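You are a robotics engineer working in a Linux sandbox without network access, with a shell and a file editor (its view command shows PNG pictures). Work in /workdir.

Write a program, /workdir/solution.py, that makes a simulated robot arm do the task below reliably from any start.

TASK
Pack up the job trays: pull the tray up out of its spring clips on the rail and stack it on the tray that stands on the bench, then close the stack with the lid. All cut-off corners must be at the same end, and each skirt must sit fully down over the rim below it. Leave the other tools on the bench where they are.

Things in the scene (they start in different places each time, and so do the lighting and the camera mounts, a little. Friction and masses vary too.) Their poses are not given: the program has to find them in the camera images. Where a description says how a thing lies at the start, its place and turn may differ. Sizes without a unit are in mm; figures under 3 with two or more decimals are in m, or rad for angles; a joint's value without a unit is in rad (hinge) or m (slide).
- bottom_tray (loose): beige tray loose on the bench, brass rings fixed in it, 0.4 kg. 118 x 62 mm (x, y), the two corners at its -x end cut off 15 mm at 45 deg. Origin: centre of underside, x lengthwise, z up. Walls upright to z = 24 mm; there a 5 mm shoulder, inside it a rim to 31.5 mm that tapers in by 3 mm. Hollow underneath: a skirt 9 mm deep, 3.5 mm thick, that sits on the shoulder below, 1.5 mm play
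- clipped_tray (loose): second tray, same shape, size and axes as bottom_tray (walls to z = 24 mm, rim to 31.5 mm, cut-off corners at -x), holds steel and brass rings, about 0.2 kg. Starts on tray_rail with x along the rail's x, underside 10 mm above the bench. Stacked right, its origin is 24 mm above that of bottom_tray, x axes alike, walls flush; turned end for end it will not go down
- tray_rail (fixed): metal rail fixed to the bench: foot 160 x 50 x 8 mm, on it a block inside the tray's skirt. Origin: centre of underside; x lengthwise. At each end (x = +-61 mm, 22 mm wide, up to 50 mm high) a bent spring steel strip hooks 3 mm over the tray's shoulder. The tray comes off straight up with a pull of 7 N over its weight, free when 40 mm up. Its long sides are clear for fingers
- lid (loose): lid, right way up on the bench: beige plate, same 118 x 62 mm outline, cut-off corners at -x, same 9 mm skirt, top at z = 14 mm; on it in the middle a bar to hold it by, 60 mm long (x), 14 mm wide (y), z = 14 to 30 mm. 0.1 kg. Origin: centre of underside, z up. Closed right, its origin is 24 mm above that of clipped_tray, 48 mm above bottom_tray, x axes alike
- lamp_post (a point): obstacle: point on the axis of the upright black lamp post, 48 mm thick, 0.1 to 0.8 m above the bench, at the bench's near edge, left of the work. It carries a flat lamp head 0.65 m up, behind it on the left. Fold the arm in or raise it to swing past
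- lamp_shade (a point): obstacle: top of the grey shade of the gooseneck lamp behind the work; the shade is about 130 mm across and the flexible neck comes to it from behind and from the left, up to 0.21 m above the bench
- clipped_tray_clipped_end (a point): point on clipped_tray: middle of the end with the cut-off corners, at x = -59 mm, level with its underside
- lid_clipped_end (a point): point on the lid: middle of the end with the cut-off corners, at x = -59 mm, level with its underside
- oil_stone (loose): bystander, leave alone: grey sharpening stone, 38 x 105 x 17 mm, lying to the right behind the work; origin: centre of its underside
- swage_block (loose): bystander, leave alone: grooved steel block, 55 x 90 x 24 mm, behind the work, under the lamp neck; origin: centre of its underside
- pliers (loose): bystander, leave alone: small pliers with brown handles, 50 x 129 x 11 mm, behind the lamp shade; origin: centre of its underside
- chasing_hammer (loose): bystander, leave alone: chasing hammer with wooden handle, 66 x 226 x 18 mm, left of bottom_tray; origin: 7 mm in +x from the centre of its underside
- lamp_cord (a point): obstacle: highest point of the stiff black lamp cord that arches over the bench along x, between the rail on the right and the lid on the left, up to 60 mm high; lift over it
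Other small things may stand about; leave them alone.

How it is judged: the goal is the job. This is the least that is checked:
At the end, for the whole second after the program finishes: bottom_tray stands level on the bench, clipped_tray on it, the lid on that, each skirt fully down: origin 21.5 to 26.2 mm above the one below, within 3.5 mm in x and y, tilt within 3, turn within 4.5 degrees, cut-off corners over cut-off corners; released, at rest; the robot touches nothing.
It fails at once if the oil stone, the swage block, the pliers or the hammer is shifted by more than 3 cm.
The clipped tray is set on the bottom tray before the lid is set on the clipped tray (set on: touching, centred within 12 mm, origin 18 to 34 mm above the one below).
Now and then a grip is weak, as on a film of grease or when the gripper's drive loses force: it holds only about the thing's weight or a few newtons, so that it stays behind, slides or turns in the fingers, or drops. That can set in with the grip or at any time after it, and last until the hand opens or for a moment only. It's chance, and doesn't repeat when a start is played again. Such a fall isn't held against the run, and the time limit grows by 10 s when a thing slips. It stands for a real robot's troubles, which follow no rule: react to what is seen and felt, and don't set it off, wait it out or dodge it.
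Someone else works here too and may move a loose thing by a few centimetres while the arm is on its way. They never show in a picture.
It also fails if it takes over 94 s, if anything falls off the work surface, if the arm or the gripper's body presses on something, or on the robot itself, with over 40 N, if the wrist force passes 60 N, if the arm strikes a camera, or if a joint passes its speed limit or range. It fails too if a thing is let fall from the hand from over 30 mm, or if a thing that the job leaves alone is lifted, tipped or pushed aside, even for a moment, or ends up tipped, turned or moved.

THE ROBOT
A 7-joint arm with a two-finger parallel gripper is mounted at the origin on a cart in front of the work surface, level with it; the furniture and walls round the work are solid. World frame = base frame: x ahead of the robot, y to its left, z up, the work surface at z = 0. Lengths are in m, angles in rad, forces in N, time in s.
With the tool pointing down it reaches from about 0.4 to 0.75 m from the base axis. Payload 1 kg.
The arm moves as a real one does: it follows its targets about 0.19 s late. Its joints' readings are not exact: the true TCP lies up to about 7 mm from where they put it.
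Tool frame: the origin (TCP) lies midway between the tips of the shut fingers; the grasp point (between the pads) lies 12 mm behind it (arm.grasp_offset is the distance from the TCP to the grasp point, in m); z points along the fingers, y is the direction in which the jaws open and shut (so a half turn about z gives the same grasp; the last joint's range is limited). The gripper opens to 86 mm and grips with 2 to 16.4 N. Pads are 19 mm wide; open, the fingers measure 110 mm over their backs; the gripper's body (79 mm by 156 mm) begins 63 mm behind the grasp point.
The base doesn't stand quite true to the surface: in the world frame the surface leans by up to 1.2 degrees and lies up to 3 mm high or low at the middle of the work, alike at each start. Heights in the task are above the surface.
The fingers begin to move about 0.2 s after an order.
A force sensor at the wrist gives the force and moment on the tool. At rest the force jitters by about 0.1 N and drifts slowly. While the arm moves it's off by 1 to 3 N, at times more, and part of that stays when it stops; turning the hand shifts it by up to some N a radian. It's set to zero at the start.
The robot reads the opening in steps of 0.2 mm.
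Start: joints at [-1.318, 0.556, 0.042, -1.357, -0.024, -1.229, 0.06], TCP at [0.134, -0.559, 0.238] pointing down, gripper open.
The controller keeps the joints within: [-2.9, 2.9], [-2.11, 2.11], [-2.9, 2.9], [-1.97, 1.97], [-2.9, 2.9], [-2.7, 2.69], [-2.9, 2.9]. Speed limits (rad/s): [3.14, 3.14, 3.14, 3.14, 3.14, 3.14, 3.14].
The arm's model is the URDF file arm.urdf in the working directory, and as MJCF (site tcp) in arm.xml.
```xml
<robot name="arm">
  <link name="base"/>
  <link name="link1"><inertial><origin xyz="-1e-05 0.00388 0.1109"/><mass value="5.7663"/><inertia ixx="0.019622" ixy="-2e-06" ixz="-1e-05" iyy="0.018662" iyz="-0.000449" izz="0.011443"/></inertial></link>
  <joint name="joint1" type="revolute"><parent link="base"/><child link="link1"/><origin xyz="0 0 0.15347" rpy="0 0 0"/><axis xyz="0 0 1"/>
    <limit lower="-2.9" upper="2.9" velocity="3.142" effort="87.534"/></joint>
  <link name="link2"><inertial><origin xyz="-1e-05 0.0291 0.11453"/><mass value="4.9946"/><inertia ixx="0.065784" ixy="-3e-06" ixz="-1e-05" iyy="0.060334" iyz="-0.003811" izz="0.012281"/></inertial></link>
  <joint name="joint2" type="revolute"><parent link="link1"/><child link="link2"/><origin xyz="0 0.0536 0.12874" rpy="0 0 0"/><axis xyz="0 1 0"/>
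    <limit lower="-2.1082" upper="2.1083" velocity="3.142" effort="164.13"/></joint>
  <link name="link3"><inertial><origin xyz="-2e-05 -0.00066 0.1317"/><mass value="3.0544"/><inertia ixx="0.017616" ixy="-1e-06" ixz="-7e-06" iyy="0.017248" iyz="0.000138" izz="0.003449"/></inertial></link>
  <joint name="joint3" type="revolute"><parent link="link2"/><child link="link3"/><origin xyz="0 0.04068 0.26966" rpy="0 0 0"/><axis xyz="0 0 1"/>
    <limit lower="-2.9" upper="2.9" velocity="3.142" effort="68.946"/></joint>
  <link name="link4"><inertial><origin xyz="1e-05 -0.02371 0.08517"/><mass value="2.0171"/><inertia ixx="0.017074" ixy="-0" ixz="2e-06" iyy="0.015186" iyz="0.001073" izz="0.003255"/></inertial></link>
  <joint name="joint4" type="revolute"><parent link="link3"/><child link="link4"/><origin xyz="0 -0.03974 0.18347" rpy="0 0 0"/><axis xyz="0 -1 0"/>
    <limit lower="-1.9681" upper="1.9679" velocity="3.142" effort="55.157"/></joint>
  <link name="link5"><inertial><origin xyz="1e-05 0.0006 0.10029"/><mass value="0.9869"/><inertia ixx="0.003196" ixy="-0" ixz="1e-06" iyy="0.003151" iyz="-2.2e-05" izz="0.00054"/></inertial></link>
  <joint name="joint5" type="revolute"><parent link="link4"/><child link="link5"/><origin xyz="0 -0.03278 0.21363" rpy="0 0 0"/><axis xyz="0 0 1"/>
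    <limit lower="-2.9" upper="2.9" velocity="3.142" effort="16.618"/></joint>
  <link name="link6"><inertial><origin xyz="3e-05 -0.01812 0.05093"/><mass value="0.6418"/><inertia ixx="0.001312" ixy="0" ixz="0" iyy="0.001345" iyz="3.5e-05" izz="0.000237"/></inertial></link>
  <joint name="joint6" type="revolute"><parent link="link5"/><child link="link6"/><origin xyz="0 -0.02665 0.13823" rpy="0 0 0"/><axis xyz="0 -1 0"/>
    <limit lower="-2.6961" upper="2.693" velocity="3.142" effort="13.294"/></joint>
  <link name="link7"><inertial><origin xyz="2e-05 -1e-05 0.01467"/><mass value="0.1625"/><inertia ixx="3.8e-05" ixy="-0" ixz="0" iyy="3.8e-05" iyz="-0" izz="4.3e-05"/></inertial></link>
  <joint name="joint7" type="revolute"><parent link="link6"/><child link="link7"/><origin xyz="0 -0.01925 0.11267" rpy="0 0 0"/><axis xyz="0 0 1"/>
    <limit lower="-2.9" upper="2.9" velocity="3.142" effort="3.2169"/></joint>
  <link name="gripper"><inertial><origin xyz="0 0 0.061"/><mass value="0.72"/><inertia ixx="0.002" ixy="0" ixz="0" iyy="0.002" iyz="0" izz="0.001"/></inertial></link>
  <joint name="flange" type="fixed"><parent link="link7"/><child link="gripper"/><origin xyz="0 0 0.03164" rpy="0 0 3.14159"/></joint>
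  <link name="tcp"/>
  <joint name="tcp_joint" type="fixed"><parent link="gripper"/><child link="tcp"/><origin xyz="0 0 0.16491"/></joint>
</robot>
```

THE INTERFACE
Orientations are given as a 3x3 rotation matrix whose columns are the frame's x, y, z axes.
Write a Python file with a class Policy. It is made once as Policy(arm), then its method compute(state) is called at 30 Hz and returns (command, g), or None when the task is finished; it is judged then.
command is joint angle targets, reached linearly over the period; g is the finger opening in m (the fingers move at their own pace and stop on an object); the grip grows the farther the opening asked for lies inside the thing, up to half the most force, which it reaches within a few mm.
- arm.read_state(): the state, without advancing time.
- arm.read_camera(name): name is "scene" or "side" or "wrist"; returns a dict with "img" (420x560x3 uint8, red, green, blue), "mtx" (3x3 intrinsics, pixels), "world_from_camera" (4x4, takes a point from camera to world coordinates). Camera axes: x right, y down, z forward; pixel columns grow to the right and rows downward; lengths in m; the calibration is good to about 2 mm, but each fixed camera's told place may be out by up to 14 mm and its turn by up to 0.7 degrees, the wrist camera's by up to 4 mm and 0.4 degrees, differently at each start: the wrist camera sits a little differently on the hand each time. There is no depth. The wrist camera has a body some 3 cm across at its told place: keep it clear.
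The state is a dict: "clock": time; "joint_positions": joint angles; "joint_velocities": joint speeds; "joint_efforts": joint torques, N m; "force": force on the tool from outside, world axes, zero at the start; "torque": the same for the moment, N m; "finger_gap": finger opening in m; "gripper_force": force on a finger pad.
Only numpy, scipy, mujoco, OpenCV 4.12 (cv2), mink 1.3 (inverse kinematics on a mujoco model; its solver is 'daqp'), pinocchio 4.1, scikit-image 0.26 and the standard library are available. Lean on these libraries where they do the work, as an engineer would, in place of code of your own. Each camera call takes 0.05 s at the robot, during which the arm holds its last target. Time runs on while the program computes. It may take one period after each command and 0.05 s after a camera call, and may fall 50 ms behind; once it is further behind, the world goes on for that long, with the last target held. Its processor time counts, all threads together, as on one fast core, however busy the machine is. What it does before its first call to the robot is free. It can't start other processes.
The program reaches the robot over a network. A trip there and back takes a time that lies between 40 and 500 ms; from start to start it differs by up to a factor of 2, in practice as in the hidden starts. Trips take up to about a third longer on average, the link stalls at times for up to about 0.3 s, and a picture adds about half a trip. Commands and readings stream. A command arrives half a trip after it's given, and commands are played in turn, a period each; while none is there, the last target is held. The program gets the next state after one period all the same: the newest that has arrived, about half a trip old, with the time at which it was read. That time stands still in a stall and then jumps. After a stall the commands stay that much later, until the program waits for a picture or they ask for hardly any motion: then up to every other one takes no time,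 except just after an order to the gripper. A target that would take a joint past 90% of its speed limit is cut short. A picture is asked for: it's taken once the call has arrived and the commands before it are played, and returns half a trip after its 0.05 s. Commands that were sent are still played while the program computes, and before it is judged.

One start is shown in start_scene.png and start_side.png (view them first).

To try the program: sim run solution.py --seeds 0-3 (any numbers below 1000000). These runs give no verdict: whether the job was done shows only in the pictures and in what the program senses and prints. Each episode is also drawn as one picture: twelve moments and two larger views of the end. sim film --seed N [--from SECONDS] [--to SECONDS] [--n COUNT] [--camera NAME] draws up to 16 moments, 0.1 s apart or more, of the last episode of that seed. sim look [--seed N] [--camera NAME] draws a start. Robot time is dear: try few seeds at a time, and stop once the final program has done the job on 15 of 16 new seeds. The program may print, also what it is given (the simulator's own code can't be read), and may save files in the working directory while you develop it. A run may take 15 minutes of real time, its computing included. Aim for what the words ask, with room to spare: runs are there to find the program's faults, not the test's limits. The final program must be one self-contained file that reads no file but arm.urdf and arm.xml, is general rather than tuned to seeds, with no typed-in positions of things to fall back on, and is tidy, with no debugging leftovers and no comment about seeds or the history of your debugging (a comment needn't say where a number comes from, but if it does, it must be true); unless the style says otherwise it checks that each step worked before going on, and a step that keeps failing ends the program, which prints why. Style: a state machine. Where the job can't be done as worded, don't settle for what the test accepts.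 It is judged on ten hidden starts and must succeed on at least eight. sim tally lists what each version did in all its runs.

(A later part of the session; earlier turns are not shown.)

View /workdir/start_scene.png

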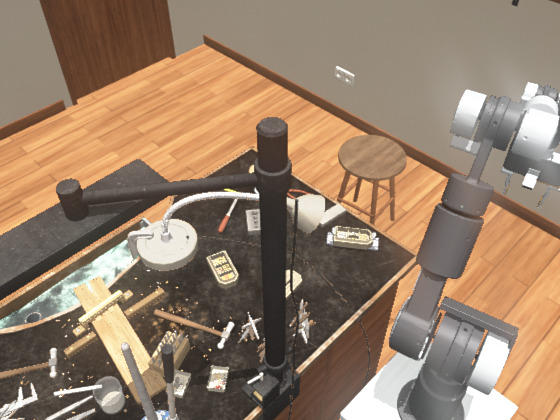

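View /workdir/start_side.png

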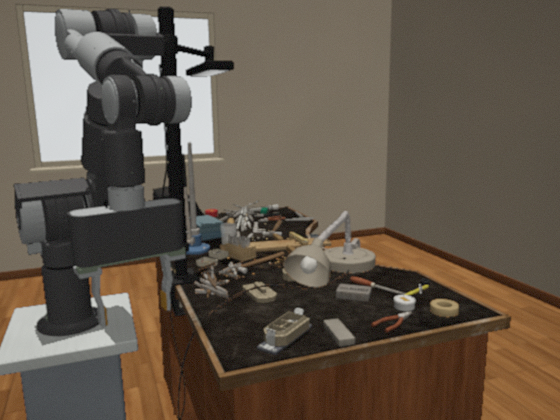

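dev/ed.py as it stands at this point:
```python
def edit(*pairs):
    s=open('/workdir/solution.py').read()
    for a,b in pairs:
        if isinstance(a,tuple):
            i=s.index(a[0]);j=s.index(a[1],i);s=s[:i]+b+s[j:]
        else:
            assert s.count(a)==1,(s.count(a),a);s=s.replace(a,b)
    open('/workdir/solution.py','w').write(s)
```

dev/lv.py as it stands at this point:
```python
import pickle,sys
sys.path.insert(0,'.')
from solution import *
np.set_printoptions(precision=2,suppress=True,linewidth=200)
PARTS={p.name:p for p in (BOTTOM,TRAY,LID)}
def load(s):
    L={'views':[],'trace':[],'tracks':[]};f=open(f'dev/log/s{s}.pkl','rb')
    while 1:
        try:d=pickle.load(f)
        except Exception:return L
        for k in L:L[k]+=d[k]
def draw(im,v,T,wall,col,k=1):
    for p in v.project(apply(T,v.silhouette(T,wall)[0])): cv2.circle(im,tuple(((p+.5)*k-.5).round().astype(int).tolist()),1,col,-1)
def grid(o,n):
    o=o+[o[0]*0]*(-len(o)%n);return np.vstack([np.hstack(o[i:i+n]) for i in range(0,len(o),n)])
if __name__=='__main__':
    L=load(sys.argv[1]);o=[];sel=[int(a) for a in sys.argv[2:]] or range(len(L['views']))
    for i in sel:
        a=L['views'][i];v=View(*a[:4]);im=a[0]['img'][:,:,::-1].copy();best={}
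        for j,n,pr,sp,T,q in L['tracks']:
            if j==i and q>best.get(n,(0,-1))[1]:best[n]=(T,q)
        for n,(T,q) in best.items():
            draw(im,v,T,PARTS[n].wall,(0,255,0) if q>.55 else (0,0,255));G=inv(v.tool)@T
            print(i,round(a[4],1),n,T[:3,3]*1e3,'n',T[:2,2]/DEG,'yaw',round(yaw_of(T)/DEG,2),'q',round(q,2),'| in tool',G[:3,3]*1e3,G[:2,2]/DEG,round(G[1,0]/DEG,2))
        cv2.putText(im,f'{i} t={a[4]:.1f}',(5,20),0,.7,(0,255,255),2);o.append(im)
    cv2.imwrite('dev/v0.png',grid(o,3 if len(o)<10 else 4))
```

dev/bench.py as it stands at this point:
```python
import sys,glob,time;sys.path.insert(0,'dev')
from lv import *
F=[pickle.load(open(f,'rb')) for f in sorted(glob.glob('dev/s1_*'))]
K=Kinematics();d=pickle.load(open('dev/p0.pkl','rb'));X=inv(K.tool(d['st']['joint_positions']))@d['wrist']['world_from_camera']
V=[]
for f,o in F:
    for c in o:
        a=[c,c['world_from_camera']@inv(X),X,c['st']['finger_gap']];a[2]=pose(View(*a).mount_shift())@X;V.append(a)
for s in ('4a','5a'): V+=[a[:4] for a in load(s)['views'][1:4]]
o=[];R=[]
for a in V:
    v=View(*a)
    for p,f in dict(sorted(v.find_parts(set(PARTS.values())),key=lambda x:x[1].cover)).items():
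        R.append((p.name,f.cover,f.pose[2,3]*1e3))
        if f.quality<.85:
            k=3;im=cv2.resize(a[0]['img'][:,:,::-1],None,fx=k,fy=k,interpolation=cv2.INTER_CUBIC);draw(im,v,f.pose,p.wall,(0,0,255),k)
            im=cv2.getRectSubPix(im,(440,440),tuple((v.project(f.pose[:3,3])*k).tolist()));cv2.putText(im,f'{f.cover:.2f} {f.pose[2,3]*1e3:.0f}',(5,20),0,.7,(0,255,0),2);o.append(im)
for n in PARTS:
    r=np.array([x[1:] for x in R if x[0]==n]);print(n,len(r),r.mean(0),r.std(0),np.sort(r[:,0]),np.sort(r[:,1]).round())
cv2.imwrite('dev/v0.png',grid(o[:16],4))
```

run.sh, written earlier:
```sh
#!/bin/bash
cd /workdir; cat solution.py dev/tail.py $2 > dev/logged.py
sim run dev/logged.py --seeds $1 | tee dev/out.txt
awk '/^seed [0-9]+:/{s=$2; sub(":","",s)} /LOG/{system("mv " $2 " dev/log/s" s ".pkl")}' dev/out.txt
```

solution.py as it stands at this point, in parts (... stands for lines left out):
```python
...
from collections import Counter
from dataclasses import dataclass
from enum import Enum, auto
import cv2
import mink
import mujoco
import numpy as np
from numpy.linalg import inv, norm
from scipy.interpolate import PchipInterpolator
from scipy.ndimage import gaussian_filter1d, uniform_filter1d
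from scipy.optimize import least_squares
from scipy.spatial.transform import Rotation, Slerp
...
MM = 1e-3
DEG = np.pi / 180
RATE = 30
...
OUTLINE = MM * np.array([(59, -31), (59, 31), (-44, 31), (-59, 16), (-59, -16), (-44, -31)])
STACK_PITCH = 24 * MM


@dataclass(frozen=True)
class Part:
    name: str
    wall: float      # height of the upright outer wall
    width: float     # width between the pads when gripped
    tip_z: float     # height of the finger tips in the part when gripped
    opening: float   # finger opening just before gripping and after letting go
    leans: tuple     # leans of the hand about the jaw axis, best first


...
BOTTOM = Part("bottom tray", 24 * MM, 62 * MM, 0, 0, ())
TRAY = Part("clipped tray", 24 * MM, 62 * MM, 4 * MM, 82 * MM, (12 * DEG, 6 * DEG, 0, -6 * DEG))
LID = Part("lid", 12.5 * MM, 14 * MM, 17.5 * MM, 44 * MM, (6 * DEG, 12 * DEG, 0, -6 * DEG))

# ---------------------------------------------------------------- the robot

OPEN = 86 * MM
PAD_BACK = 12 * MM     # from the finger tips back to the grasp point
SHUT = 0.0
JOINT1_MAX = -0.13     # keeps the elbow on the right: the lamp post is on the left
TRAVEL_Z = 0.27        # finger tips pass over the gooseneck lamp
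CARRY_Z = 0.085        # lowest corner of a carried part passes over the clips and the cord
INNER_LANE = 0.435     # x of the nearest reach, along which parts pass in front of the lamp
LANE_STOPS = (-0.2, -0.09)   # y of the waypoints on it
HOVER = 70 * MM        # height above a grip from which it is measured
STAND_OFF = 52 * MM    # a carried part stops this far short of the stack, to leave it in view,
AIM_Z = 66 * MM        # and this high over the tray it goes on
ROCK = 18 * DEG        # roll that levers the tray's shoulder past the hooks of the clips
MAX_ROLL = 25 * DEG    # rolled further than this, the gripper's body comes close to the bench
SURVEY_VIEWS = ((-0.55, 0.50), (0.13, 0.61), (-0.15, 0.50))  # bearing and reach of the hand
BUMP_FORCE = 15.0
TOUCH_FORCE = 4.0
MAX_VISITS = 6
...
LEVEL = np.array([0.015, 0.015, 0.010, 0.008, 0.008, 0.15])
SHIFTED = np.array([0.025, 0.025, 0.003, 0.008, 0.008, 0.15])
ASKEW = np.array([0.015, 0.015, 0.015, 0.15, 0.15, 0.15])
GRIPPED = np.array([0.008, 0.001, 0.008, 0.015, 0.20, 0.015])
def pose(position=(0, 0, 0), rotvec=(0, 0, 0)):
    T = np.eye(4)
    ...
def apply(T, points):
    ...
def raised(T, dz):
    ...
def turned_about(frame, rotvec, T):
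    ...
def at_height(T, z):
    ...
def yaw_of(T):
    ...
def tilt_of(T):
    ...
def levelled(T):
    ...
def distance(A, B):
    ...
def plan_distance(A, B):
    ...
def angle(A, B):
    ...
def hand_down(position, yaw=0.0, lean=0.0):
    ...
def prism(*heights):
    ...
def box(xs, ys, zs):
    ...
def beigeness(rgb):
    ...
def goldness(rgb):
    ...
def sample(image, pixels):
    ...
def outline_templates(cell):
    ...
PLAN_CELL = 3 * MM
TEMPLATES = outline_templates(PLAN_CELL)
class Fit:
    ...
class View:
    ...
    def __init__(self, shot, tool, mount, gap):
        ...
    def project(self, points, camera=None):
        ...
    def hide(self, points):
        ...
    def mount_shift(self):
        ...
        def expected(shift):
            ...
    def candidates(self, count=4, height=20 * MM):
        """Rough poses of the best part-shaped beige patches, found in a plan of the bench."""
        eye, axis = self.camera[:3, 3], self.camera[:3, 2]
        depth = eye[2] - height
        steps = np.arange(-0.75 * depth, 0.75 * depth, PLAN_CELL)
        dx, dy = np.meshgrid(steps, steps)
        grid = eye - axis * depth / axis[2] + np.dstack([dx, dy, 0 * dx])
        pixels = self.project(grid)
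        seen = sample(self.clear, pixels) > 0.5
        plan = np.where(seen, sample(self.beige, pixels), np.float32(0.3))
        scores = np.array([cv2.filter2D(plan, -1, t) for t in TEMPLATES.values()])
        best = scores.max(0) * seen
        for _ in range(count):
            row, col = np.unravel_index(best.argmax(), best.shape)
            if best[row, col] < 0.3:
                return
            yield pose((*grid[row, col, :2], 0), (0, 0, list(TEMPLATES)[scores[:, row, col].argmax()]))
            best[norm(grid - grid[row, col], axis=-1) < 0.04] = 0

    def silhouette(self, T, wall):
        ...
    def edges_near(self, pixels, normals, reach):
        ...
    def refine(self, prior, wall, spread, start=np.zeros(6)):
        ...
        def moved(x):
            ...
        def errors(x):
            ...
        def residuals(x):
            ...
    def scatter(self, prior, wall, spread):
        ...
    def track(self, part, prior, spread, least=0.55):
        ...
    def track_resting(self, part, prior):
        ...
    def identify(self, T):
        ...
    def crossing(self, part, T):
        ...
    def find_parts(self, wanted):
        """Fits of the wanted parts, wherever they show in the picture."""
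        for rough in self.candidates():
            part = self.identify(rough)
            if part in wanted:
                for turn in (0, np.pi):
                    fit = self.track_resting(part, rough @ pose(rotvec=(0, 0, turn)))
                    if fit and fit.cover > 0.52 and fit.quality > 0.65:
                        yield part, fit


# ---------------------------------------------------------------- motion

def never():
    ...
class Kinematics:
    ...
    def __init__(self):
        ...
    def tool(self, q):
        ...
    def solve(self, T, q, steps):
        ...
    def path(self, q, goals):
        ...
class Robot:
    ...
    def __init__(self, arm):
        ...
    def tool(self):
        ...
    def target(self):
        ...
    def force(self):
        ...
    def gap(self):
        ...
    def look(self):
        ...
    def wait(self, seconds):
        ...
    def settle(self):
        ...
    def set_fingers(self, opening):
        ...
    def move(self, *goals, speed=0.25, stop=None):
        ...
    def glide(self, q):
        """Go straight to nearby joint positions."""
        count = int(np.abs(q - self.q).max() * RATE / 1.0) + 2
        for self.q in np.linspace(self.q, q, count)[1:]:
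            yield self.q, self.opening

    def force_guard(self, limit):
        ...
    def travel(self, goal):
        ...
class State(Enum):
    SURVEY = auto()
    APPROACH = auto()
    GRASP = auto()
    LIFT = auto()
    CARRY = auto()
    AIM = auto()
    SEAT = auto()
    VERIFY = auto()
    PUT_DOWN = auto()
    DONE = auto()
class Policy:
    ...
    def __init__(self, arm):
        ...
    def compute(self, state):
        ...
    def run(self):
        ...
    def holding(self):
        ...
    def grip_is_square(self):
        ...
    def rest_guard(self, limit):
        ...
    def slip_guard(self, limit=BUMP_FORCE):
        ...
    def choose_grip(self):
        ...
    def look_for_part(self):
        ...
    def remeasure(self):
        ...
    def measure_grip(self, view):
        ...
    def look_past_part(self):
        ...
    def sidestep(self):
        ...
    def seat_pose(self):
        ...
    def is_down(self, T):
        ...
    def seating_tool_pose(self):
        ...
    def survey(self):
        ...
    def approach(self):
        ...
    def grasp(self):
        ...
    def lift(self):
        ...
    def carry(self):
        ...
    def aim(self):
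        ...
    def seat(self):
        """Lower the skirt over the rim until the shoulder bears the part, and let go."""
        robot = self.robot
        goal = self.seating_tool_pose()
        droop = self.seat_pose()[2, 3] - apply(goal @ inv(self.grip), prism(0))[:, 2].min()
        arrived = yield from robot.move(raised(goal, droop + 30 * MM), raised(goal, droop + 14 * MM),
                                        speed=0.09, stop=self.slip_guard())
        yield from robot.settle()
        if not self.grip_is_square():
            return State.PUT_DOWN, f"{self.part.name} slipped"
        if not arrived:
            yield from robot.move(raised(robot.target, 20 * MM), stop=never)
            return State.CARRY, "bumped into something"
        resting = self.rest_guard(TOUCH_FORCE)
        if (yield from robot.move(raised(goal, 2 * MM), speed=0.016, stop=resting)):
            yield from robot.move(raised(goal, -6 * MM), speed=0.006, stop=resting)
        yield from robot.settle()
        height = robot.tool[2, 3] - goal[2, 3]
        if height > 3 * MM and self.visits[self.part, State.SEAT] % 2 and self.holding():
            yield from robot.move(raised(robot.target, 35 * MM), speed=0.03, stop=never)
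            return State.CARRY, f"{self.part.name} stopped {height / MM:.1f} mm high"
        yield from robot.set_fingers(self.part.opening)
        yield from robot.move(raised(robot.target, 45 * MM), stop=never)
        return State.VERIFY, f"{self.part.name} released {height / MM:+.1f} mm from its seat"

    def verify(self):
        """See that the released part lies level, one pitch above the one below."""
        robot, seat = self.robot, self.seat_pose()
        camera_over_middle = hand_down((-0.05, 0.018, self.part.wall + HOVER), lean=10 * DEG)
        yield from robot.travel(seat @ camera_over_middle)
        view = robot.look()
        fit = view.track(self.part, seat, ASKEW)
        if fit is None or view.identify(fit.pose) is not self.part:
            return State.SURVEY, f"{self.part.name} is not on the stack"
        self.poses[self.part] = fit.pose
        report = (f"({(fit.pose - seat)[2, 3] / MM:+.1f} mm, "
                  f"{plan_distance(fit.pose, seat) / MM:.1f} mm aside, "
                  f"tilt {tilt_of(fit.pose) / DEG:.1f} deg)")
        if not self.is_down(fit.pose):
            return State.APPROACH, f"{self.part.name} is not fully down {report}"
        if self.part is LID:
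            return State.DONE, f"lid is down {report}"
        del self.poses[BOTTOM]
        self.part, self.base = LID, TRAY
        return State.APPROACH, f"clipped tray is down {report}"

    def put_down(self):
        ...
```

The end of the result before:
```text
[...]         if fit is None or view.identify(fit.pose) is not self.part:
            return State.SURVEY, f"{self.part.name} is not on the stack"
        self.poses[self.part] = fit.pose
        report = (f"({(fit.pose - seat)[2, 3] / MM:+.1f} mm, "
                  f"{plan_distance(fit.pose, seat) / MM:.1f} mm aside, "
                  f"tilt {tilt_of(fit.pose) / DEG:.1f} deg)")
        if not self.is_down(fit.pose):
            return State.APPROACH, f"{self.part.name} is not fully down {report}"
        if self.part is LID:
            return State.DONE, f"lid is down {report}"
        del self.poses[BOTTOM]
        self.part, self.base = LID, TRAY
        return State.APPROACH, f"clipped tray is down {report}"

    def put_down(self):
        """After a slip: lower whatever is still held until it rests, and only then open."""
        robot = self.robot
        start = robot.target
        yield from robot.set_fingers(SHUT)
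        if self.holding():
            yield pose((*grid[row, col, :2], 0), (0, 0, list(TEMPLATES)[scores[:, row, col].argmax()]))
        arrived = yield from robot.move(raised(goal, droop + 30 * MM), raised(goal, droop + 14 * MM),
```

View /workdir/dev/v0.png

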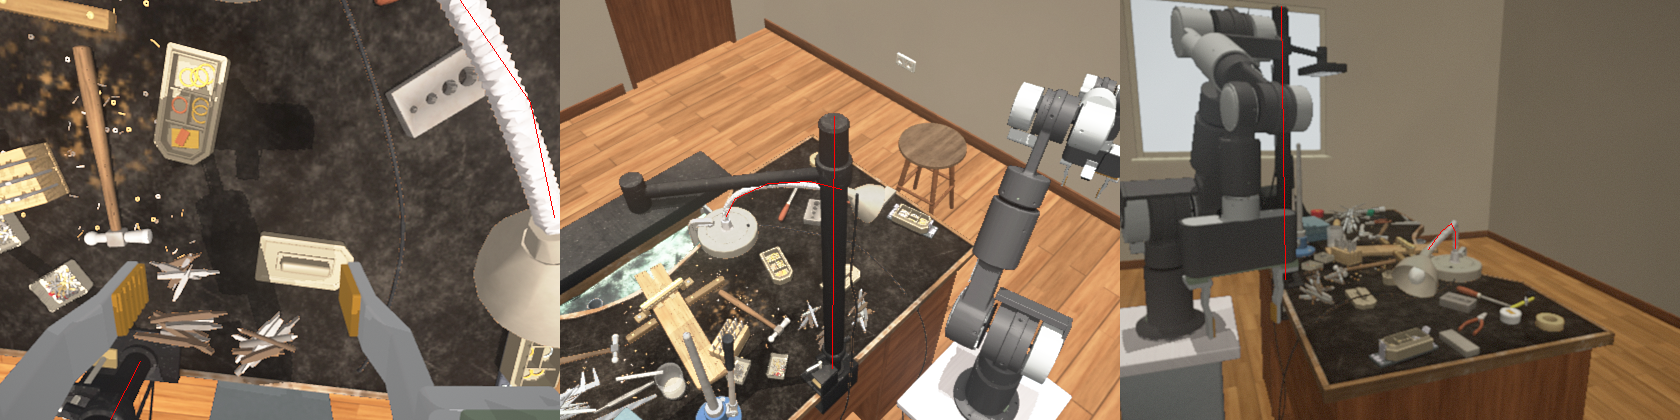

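```bash
cd /workdir; cat > dev/t.py <<'E'
from ed import edit
edit(
("camera_over_middle = hand_down((-0.05, 0.018, self.part.wall + HOVER), lean=10 * DEG)","camera_over_stack = hand_down((-STAND_OFF, 0.018, self.part.wall + HOVER))"),("seat @ camera_over_middle","seat @ camera_over_stack"),
("            yield pose((*grid[row, col, :2], 0), (0, 0, list(TEMPLATES)[scores[:, row, col].argmax()]))","            yaw = list(TEMPLATES)[scores[:, row, col].argmax()]\n            yield pose((*grid[row, col, :2], 0), (0, 0, yaw))"),
("""        arrived = yield from robot.move(raised(goal, droop + 30 * MM), raised(goal, droop + 14 * MM),
                                        speed=0.09, stop=self.slip_guard())""","""        above = raised(goal, droop + 35 * MM), raised(goal, droop + 14 * MM)
        arrived = yield from robot.move(*above, speed=0.09, stop=self.slip_guard())"""),
("# height of the upright outer wall","# height of the outer wall as seen (the lid's top edge is rounded)"),
("""        count = int(np.abs(q - self.q).max() * RATE / 1.0) + 2""","""        count = int(np.abs(q - self.q).max() * RATE) + 2"""),("Go straight to nearby joint positions.","Go straight to nearby joint positions, at up to 1 rad/s."),
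("PAD_BACK = 12 * MM     # from the finger tips back to the grasp point\nSHUT = 0.0\n","SHUT = 0.0\nPAD_BACK = 12 * MM     # from the finger tips back to the grasp point\n"),
)
E
python3 dev/t.py; sim run solution.py --seeds 1000-1007 > dev/f1.txt; grep -vE "measured|gripped|lifted|at the stack|released|drawn" dev/f1.txt
```

```text
seed 1000: ran (45.88 s, 1.74 s of it while the program computed)
  peaks (forces smoothed over 0.04 s; joint_speed as a share of its limit): {'wrist_N': 9.46, 'joint_speed': 0.68}; upsets: ['bottom_tray was moved 30 mm at 3.8 s']
  printed:
      6.7 s  clipped tray found -> APPROACH
     26.3 s  clipped tray is down (-0.5 mm, 1.1 mm aside, tilt 1.1 deg) -> APPROACH
     44.4 s  lid is down (-0.1 mm, 1.8 mm aside, tilt 1.0 deg) -> DONE
seed 1001: ran (44.68 s, 1.02 s of it while the program computed)
  peaks (forces smoothed over 0.04 s; joint_speed as a share of its limit): {'wrist_N': 6.93, 'joint_speed': 0.66}; upsets: ['bottom_tray was moved 31 mm at 16.3 s']
  printed:
      4.3 s  clipped tray found -> APPROACH
     18.4 s  bottom tray is not where it was -> CARRY
     25.1 s  clipped tray is down (+0.2 mm, 1.1 mm aside, tilt 0.5 deg) -> APPROACH
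     28.8 s  lid is 24 mm from where it was -> APPROACH
     43.2 s  lid is down (+0.6 mm, 1.4 mm aside, tilt 0.8 deg) -> DONE
seed 1002: ran (43.82 s, 1.15 s of it while the program computed)
  peaks (forces smoothed over 0.04 s; joint_speed as a share of its limit): {'wrist_N': 8.35, 'joint_speed': 0.68}
  printed:
      4.3 s  clipped tray found -> APPROACH
     24.3 s  clipped tray is down (+0.1 mm, 0.6 mm aside, tilt 0.2 deg) -> APPROACH
     42.3 s  lid is down (+0.5 mm, 1.8 mm aside, tilt 0.5 deg) -> DONE
seed 1003: ran (40.94 s, 1.21 s of it while the program computed)
  peaks (forces smoothed over 0.04 s; joint_speed as a share of its limit): {'wrist_N': 7.85, 'joint_speed': 0.67}; upsets: ['bottom_tray was moved 34 mm at 3.6 s']
  printed:
      4.1 s  clipped tray found -> APPROACH
     23.3 s  clipped tray is down (-0.3 mm, 1.5 mm aside, tilt 0.5 deg) -> APPROACH
     39.5 s  lid is down (+0.1 mm, 1.9 mm aside, tilt 0.1 deg) -> DONE
seed 1004: ran (45.41 s, 1.81 s of it while the program computed)
  peaks (forces smoothed over 0.04 s; joint_speed as a share of its limit): {'wrist_N': 9.68, 'joint_speed': 0.69}; upsets: ['bottom_tray was moved 32 mm at 17.3 s']
  printed:
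      4.6 s  clipped tray found -> APPROACH
     18.5 s  bottom tray is not where it was -> CARRY
     24.9 s  clipped tray is down (+0.1 mm, 0.7 mm aside, tilt 0.6 deg) -> APPROACH
     43.9 s  lid is down (+0.7 mm, 0.3 mm aside, tilt 0.4 deg) -> DONE
seed 1005: ran (41.55 s, 1.13 s of it while the program computed)
  peaks (forces smoothed over 0.04 s; joint_speed as a share of its limit): {'wrist_N': 8.48, 'joint_speed': 0.69}
  printed:
      4.1 s  clipped tray found -> APPROACH
     23.3 s  clipped tray is down (-0.2 mm, 1.0 mm aside, tilt 0.7 deg) -> APPROACH
     40.1 s  lid is down (+0.1 mm, 1.1 mm aside, tilt 0.1 deg) -> DONE
seed 1006: ran (48.02 s, 2.71 s of it while the program computed)
  peaks (forces smoothed over 0.04 s; joint_speed as a share of its limit): {'wrist_N': 8.38, 'joint_speed': 0.68}; upsets: ['bottom_tray was moved 27 mm at 20.1 s']
  printed:
      6.6 s  cannot find the clipped tray -> SURVEY
      8.0 s  clipped tray found -> APPROACH
     22.5 s  bottom tray is not where it was -> CARRY
     29.2 s  clipped tray is down (-0.2 mm, 1.0 mm aside, tilt 0.8 deg) -> APPROACH
     46.6 s  lid is down (+0.1 mm, 1.0 mm aside, tilt 0.4 deg) -> DONE
seed 1007: ran (44.88 s, 1.09 s of it while the program computed)
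  peaks (forces smoothed over 0.04 s; joint_speed as a share of its limit): {'wrist_N': 10.06, 'joint_speed': 0.69}; upsets: ['bottom_tray was moved 19 mm at 3.9 s']
  printed:
      4.3 s  clipped tray found -> APPROACH
     25.0 s  clipped tray is down (-0.1 mm, 0.7 mm aside, tilt 0.7 deg) -> APPROACH
     43.4 s  lid is down (+0.2 mm, 0.7 mm aside, tilt 0.5 deg) -> DONE
8 run
```

```bash
cd /workdir; tail -9 dev/f1.txt | head -3; cat > dev/sv.py <<'E'

def _run(s):
    print((yield from s.survey()),{p.name:T[:3,3].round(3) for p,T in s.poses.items()})
    yield from s.robot.travel(hand_down((.5,0,.27))); print([(p.name,f.pose[:3,3].round(3),f.cover) for p,f in s.robot.look().find_parts({LID})])
_P.run=_run
E
dev/run.sh 1001,1006 dev/sv.py; python3 dev/lv.py 1001 1 2 3; cp dev/v0.png dev/v1.png; python3 dev/lv.py 1006 1 2 3; python3 - <<'E'
import sys;sys.path.insert(0,'dev')
from lv import *
v=View(*load(1006)['views'][1][:4]);w=View(*load(1001)['views'][2][:4])
for T in v.candidates(8):print(T[:3,3],v.identify(T))
cv2.imwrite('dev/v0.png',np.vstack([cv2.imread('dev/v1.png'),cv2.imread('dev/v0.png'),np.dstack([np.hstack([v.beige,w.beige,w.clear])*255]*3).astype('u1')]))
E
```

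View /workdir/dev/v0.png

```text
seed 1000 drawn, picture: /workdir/pics/film_49_1000.png
seed 1001 drawn, picture: /workdir/pics/film_49_1001.png
seed 1002 drawn, picture: /workdir/pics/film_49_1002.png
seed 1001: ran (8.41 s, 1.88 s of it while the program computed)
  peaks (forces smoothed over 0.04 s; joint_speed as a share of its limit): {'wrist_N': 1.54, 'joint_speed': 0.34}
  printed:
    LOG dev/log/1799223508.296.pkl
    (<State.APPROACH: 2>, 'clipped tray found') {'clipped tray': array([ 0.401, -0.273,  0.008]), 'lid': array([ 0.481, -0.029, -0.017]), 'bottom tray': array([ 0.595,  0.124, -0.003])}
    [('lid', array([ 0.477, -0.044, -0.002]), np.float64(0.9791666666666666)), ('lid', array([ 0.477, -0.044, -0.002]), np.float64(0.7291666666666666))]
seed 1006: ran (10.22 s, 2.3 s of it while the program computed)
  peaks (forces smoothed over 0.04 s; joint_speed as a share of its limit): {'wrist_N': 1.55, 'joint_speed': 0.34}
  printed:
    LOG dev/log/1799223508.311.pkl
    (<State.SURVEY: 1>, 'cannot find the clipped tray') {'lid': array([ 0.53 , -0.014, -0.005]), 'bottom tray': array([ 0.629,  0.122, -0.003])}
    [('lid', array([ 0.529, -0.015, -0.002]), np.float64(1.0)), ('lid', array([ 0.529, -0.015, -0.002]), np.float64(0.75)), ('lid', array([ 0.42 , -0.307,  0.027]), np.float64(0.71875))]
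seed 1001 drawn, picture: /workdir/pics/film_51_1001.png
seed 1006 drawn, picture: /workdir/pics/film_51_1006.png
2 run
1 1.9 clipped tray [ 401.44 -273.09    7.88] n [-0.22 -0.47] yaw 9.9 q 0.94 | in tool [-14.4   22.86 262.27] [0.08 0.44] -37.97
1 1.9 lid [481.38 -29.08 -17.32] n [0.09 0.63] yaw 67.56 q 0.92 | in tool [ -74.2  -226.81  287.77] [-0.23 -0.66] -56.56
2 4.3 bottom tray [594.65 124.13  -2.61] n [-0.01 -0.03] yaw 16.52 q 1.0 | in tool [ -3.7  -46.05 272.51] [-0.03  0.1 ] -9.01
2 4.3 lid [554.63 356.63  26.45] n [-0.   -0.02] yaw -67.12 q 0.88 | in tool [ -13.17 -281.74  243.19] [-0.03  0.09] 55.24
2 4.3 clipped tray [593.88 124.3   -4.23] n [ 0.19 -0.22] yaw 16.56 q 1.0 | in tool [ -4.45 -46.32 274.13] [0.13 0.31] -9.05
3 6.5 lid [477.23 -44.45  -2.32] n [-0.08  0.08] yaw 67.44 q 0.98 | in tool [-23.6   45.27 272.08] [-0.09 -0.1 ] -52.88
1 1.9 lid [534.84 -13.92  -3.36] n [-0.06  0.11] yaw 70.55 q 1.0 | in tool [ -36.62 -267.77  273.88] [-0.09 -0.14] -56.01
2 4.2 bottom tray [629.24 122.37  -3.13] n [ 0.04 -0.03] yaw -16.44 q 1.0 | in tool [ 30.27 -39.47 273.06] [0.02 0.09] 23.24
2 4.2 lid [524.55 -15.83  -6.37] n [ 0.18 -0.31] yaw 70.52 q 1.0 | in tool [-91.55  83.89 276.46] [0.12 0.39] -51.06
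3 6.5 lid [529.8  -13.79  -4.75] n [-0.03 -0.16] yaw 70.5 q 1.0 | in tool [ 25.36 -64.98 274.57] [-0.02  0.15] -56.25
3 6.5 bottom tray [633.25 120.96  -1.8 ] n [-0.17 -0.17] yaw -16.17 q 1.0 | in tool [ 107.62 -213.61  271.64] [-0.15  0.18] 7.59
[ 0.42 -0.33  0.  ] Part(name='lid', wall=0.0125, width=0.014, tip_z=0.0175, opening=0.044, leans=(0.10471975511965978, 0.20943951023931956, 0, -0.10471975511965978))
[ 0.53 -0.02  0.  ] Part(name='lid', wall=0.0125, width=0.014, tip_z=0.0175, opening=0.044, leans=(0.10471975511965978, 0.20943951023931956, 0, -0.10471975511965978))
[ 0.38 -0.33  0.  ] Part(name='lid', wall=0.0125, width=0.014, tip_z=0.0175, opening=0.044, leans=(0.10471975511965978, 0.20943951023931956, 0, -0.10471975511965978))
[ 0.09 -0.4   0.  ] None
[ 0.14 -0.14  0.  ] Part(name='lid', wall=0.0125, width=0.014, tip_z=0.0175, opening=0.044, leans=(0.10471975511965978, 0.20943951023931956, 0, -0.10471975511965978))
[ 0.48 -0.49  0.  ] None
[ 0.09 -0.47  0.  ] None
[ 0.28 -0.21  0.  ] Part(name='lid', wall=0.0125, width=0.014, tip_z=0.0175, opening=0.044, leans=(0.10471975511965978, 0.20943951023931956, 0, -0.10471975511965978))
```

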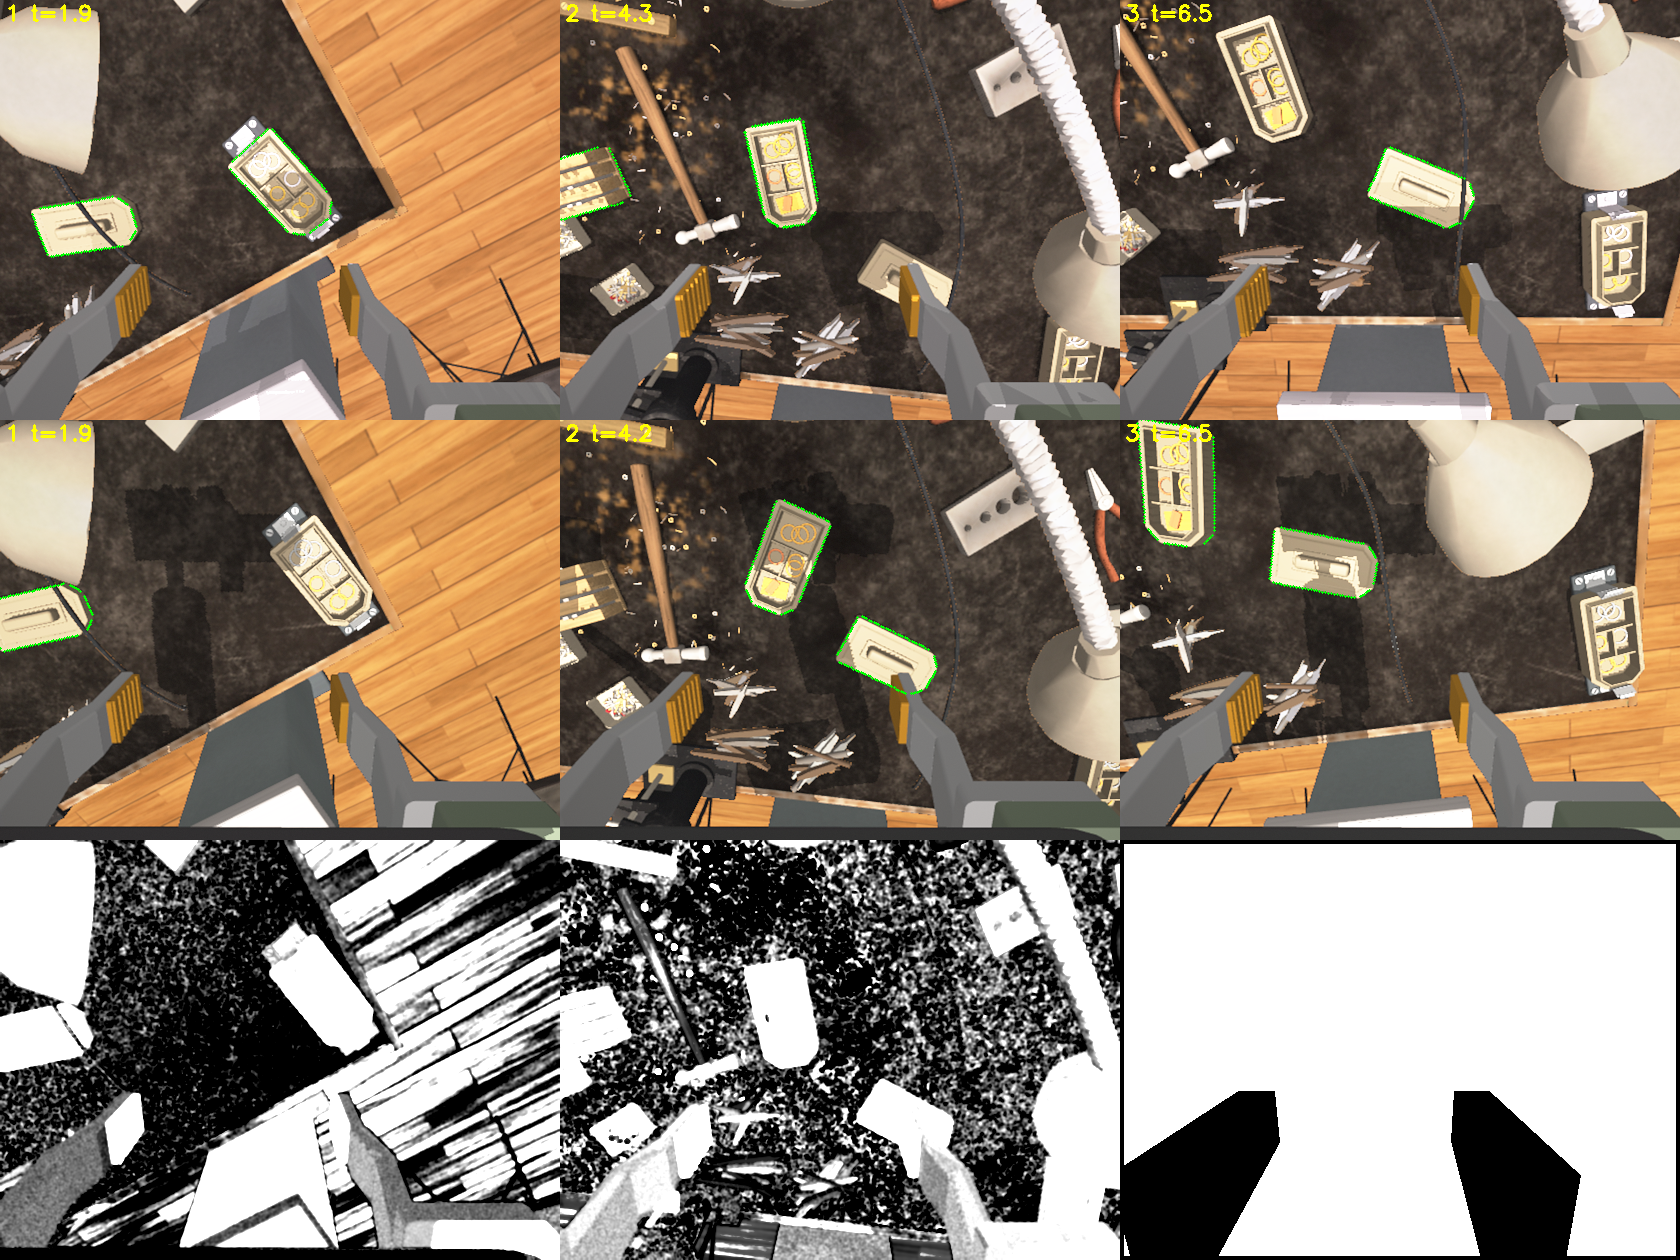

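```bash
cd /workdir; cat > dev/id.py <<'E'
import sys,glob;sys.path.insert(0,'dev')
from lv import *
R=[]
def add(v,T,n,tag):
    o=[]
    for xs in (range(20,48),range(-46,-20)):
        px=v.project(apply(T,MM*box(xs,range(-16,17,2),(15,))))[None]
        if sample(v.clear,px).mean()<.8:return
        o.append(sample(v.rgb,px)[0])
    R.append((n,tag,o))
for f in glob.glob('dev/log/s*.pkl'):
    s=f[9:-4];L=load(s);best={}
    for j,n,pr,sp,T,q in L['tracks']:
        if L['views'][j][3]>.08 and q>best.get((j,n),(0,.8))[1] and T[1,3]<.3 and not(s=='9' and j>6) and not(s=='13' and j>13) and not (n=='clipped tray' and j<4 and T[1,3]>-.1) and not (n=='lid' and T[1,3]<-.2):best[j,n]=(T,q)
    for (j,n),(T,q) in best.items():add(View(*L['views'][j][:4]),T,n,(s,j))
L=load(1006)
for j in (1,3):
    v=View(*L['views'][j][:4]);f=v.track(TRAY,pose((.40,-.33,.01),(0,0,.05)),LEVEL);print(f.quality);add(v,f.pose,'clipped tray',(1006,j))
pickle.dump(R,open('dev/id.pkl','wb'))
E
python3 dev/id.py; cat > dev/id2.py <<'E'
import pickle,numpy as np
np.set_printoptions(precision=3,suppress=True,linewidth=200)
R=pickle.load(open('dev/id.pkl','rb'))
hue=lambda c:(2*c[:,1]-c[:,0]-c[:,2])/(c.mean(1)+10);gold=lambda c:(c[:,1]-c[:,2])/(c[:,1]+3)
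for nm,fn,rel,ths in (('gold',gold,0,(.36,.27)),('gold',gold,1,(.1,.14)),('hue',hue,0,(.18,.22)),('hue',hue,1,(.08,.11))):
  for th in ths:
    print(nm,rel,th)
    for n in ('lid','clipped tray','bottom tray'):
        r=[x for x in R if x[0]==n];a=np.array([[np.mean(fn(c)>th+rel*np.percentile(fn(np.vstack(o)),30)) for c in o] for _,t,o in r]);print('   ',n,len(a),a.min(0),a.max(0),[r[i][1] for i in (*a.argmin(0),*a.argmax(0))])
E
python3 dev/id2.py
```

```text
0.9479166666666666
0.9166666666666666
gold 0 0.36
    lid 88 [0. 0.] [0. 0.] [('5', 1), ('5', 1), ('5', 1), ('5', 1)]
    clipped tray 102 [0.    0.131] [0.    0.285] [('5', 1), ('12', 1), ('5', 1), ('31', 1)]
    bottom tray 43 [0.271 0.448] [0.368 0.697] [('7', 2), ('35', 3), ('10', 2), ('17', 6)]
gold 0 0.27
    lid 88 [0. 0.] [0. 0.] [('5', 1), ('5', 1), ('5', 1), ('5', 1)]
    clipped tray 102 [0.   0.21] [0.    0.376] [('5', 1), ('10', 10), ('5', 1), ('45', 1)]
    bottom tray 43 [0.363 0.665] [0.468 0.762] [('18', 5), ('18', 8), ('10', 2), ('10', 2)]
gold 1 0.1
    lid 88 [0. 0.] [1. 1.] [('5', 1), ('5', 1), ('5a', 9), ('8', 11)]
    clipped tray 102 [0.    0.217] [0.555 1.   ] [('5', 2), ('10', 8), ('14', 8), ('8', 3)]
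    bottom tray 43 [0.342 0.645] [0.435 0.744] [('17', 8), ('18', 8), ('11', 2), ('13', 2)]
gold 1 0.14
    lid 88 [0. 0.] [0.66 1.  ] [('5', 1), ('5', 1), ('5a', 9), ('8', 12)]
    clipped tray 102 [0.    0.201] [0.418 1.   ] [('5', 1), ('10', 8), ('8', 1), ('8', 4)]
    bottom tray 43 [0.328 0.489] [0.403 0.717] [('42', 2), ('18', 7), ('44', 2), ('7', 2)]
hue 0 0.18
    lid 88 [0. 0.] [0. 0.] [('5', 1), ('5', 1), ('5', 1), ('5', 1)]
    clipped tray 102 [0.    0.025] [0.    0.351] [('5', 1), ('31', 4), ('5', 1), ('17', 1)]
    bottom tray 43 [0.092 0.335] [0.424 0.722] [('14', 3), ('37', 2), ('5a', 2), ('1006', 2)]
hue 0 0.22
    lid 88 [0. 0.] [0. 0.] [('5', 1), ('5', 1), ('5', 1), ('5', 1)]
    clipped tray 102 [0. 0.] [0.    0.333] [('5', 1), ('31', 4), ('5', 1), ('17', 1)]
    bottom tray 43 [0.017 0.147] [0.389 0.692] [('3', 2), ('18', 2), ('5a', 2), ('4a', 2)]
hue 1 0.08
    lid 88 [0. 0.] [0.342 0.389] [('5', 1), ('5', 1), ('5a', 9), ('8', 12)]
    clipped tray 102 [0.    0.174] [0.04  0.376] [('5', 1), ('31', 5), ('14', 1), ('14', 1)]
    bottom tray 43 [0.191 0.367] [0.439 0.747] [('1006', 2), ('37', 2), ('7', 2), ('1006', 2)]
hue 1 0.11
    lid 88 [0. 0.] [0.002 0.002] [('5', 1), ('5', 1), ('8', 12), ('5a', 9)]
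    clipped tray 102 [0.    0.095] [0.    0.339] [('5', 1), ('31', 4), ('5', 1), ('17', 1)]
    bottom tray 43 [0.124 0.335] [0.416 0.724] [('1006', 2), ('37', 2), ('7', 2), ('1006', 2)]
```

```bash
cd /workdir; cp solution.py dev/v_prev.py; cat > dev/t.py <<'E'
from ed import edit
edit(("> 0.36))","> 0.33))"),
(("        for rough in self.candidates():","\n\n# ----"),'''        for rough in self.candidates():
            starts = [rough @ pose((dx, 0, 0), (0, 0, turn))
                      for dx in (-0.014, 0, 0.014) for turn in (0, np.pi)]
            outline = max((self.refine(T, TRAY.wall, LEVEL) for T in starts), key=lambda f: f.cover)
            centre = at_height(outline.pose, 0) if outline.cover > 0.5 else rough
            part = self.identify(centre)
            if part in wanted:
                for turn in (0, np.pi):
                    fit = self.track_resting(part, centre @ pose(rotvec=(0, 0, turn)))
                    if fit and fit.cover > 0.52 and fit.quality > 0.65:
                        yield part, fit
'''))
E
python3 dev/t.py; cat > dev/rp.py <<'E'
import sys,glob,time;sys.path.insert(0,'dev')
from lv import *
for f in sorted(glob.glob('dev/log/s*.pkl')):
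    s=f[9:-4];L=load(s);o=[];t=time.process_time()
    for a in L['views'][1:4]:
        if a[1][2,3]<.25:continue
        b=dict(sorted(View(*a[:4]).find_parts(set(PARTS.values())),key=lambda x:x[1].cover))
        o.append(' '.join(f'{p.name[0]}({f.pose[0,3]*1e3:.0f},{f.pose[1,3]*1e3:.0f},{f.pose[2,3]*1e3:.0f};{yaw_of(f.pose)/DEG:.0f},t{tilt_of(f.pose)/DEG:.0f};{f.cover:.2f})' for p,f in sorted(b.items(),key=lambda x:x[0].name)))
    print(s,' | '.join(o),round(time.process_time()-t,1))
E
python3 dev/rp.py; python3 dev/bench.py
```

```text
0 c(409,-221,8;32,t0;0.89) l(518,22,2;76,t0;0.66) | b(661,112,-2;-21,t0;1.00) l(511,23,-2;76,t0;0.85) 4.4
10 c(418,-300,5;35,t1;0.93) l(502,24,0;107,t0;0.76) | b(636,149,-2;-9,t0;1.00) l(495,24,-3;107,t0;0.83) 4.6
1001 c(401,-273,8;10,t1;0.94) l(482,-44,-1;67,t0;0.98) | b(595,124,-3;17,t0;1.00) | b(596,124,-3;16,t0;1.00) c(398,-273,10;10,t0;0.95) l(477,-44,-2;67,t0;0.98) 6.7
1006 c(401,-330,7;8,t0;0.95) l(535,-16,-0;70,t0;0.75) | b(629,122,-4;-16,t0;1.00) l(526,-14,-3;71,t0;0.76) | b(633,121,-2;-16,t0;0.89) l(531,-15,-1;71,t0;1.00) 6.9
11 c(466,-284,10;7,t0;0.86) l(525,-45,-3;91,t0;0.90) | b(616,95,-3;-19,t0;1.00) l(518,-45,-3;91,t0;0.70) 4.7
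12 c(424,-297,9;15,t0;0.94) | b(661,196,-3;-1,t0;0.94) l(522,27,-3;94,t0;0.91) 3.5
13 c(422,-302,10;6,t0;0.92) l(500,14,-2;89,t1;0.81) | b(662,167,-3;-6,t0;0.98) l(726,-116,-14;-47,t17;0.70) 4.1
14 c(493,-294,10;35,t0;0.88) | b(659,94,-2;17,t0;1.00) l(525,57,-3;86,t1;1.00) | b(660,95,-3;17,t0;1.00) l(526,59,-4;86,t1;1.00) 6.9
17 c(459,-300,10;25,t0;0.86) l(481,51,-2;-110,t0;0.53) | b(662,82,-2;3,t0;1.00) l(475,52,-1;70,t1;1.00) 4.5
17a c(459,-300,10;25,t0;0.86) l(481,51,-2;-110,t0;0.53) | b(662,82,-2;3,t0;1.00) l(475,52,-1;70,t1;1.00) 4.6
18 c(466,-262,10;28,t0;0.86) | b(683,86,-2;-24,t0;0.96) l(539,26,-2;70,t0;0.95) 3.8
18a c(466,-262,10;28,t0;0.86) | b(683,86,-2;-24,t0;0.99) l(539,26,-2;70,t0;0.95) 3.7
2 c(438,-240,5;8,t0;0.90) l(533,25,-6;102,t0;0.57) | b(658,76,-6;-9,t0;1.00) l(526,26,-7;102,t0;0.97) 4.2
3 c(396,-319,10;14,t0;0.91) l(491,18,0;109,t0;0.89) | b(579,95,-3;10,t0;1.00) l(483,19,-2;109,t0;0.81) 4.8
31 c(467,-269,7;21,t0;0.93) l(474,-48,-2;65,t0;0.91) | b(668,99,-2;11,t0;0.99) | b(672,98,-3;11,t0;0.60) c(464,-269,10;21,t0;0.78) l(470,-48,-2;65,t0;0.97) 7.4
35 c(472,-257,7;43,t0;0.86) l(532,13,-19;-120,t0;0.66) | b(612,133,-3;17,t0;1.00) | b(615,132,-1;17,t0;0.90) c(470,-257,9;42,t0;0.73) l(529,-0,-1;60,t0;1.00) 7.1
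37 c(408,-275,8;13,t0;0.95) l(471,-53,-2;64,t0;0.89) | b(628,69,-2;11,t0;1.00) 5.0
4 c(497,-305,11;12,t0;0.88) l(498,13,-0;90,t0;0.83) 1.8
42 c(438,-216,8;43,t0;0.92) | b(646,56,-3;-5,t0;1.00) l(528,79,-4;79,t0;0.99) 4.1
44 c(393,-288,11;19,t1;0.96) | b(640,126,-2;17,t0;1.00) l(515,82,-1;67,t0;1.00) 4.4
45 c(392,-226,8;24,t0;0.92) l(480,-18,0;73,t0;1.00) | b(586,140,-4;14,t0;0.98) 4.6
4a c(497,-305,11;12,t0;0.88) l(498,13,-0;90,t0;0.83) | b(658,115,-3;-17,t0;1.00) | b(661,115,-3;-17,t0;0.69) c(491,-308,4;15,t6;0.83) l(494,13,-2;90,t0;1.00) 6.8
5 c(462,-243,10;11,t0;0.89) l(514,-11,-0;95,t0;0.91) 2.6
5a c(462,-243,10;11,t0;0.89) l(514,-11,-0;95,t0;0.91) | b(674,181,-3;-12,t0;0.99) c(504,-9,-20;95,t1;0.74) | c(458,-241,10;11,t0;0.76) l(510,-10,-2;95,t0;1.00) 6.2
7 c(441,-250,9;36,t0;0.85) l(484,17,-0;100,t0;0.90) | b(656,89,-3;-26,t0;1.00) 3.9
8 c(435,-294,8;16,t0;0.92) l(539,4,-0;-94,t0;0.62) | b(669,139,-3;-2,t0;1.00) l(530,-2,-3;86,t0;0.83) 3.2
9 c(432,-236,7;37,t0;0.88) l(514,16,-3;-94,t0;0.71) | b(662,150,-4;6,t0;1.00) | c(429,-236,8;37,t0;0.92) l(510,6,-4;85,t0;1.00) 4.9
bottom tray 19 [ 0.9  -1.68] [0.12 0.92] [0.68 0.69 0.72 0.77 0.78 0.82 0.85 0.86 0.96 0.96 0.98 0.99 1.   1.   1.   1.   1.   1.   1.  ] [-3. -3. -3. -3. -2. -2. -2. -2. -2. -2. -1. -1. -1. -1. -1. -1. -1. -0.  0.]
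clipped tray 19 [0.88 4.97] [0.08 8.07] [0.72 0.74 0.76 0.83 0.83 0.85 0.86 0.88 0.89 0.89 0.89 0.91 0.91 0.93 0.94 0.95 0.96 0.98 1.  ] [-20.  -9.  -9.   3.   4.   7.   7.   8.   8.   9.   9.   9.   9.   9.   9.  10.  10.  10.  11.]
lid 28 [ 0.97 -1.7 ] [0.08 1.28] [0.68 0.76 0.83 0.91 0.93 0.97 0.98 0.99 0.99 0.99 1.   1.   1.   1.   1.   1.   1.   1.   1.   1.   1.   1.   1.   1.   1.   1.   1.   1.  ] [-5. -4. -3. -3. -3. -3. -2. -2. -2. -2. -2. -2. -2. -2. -2. -2. -2. -1. -1. -1. -1. -1. -0. -0. -0.  0.  0.  1.]
```

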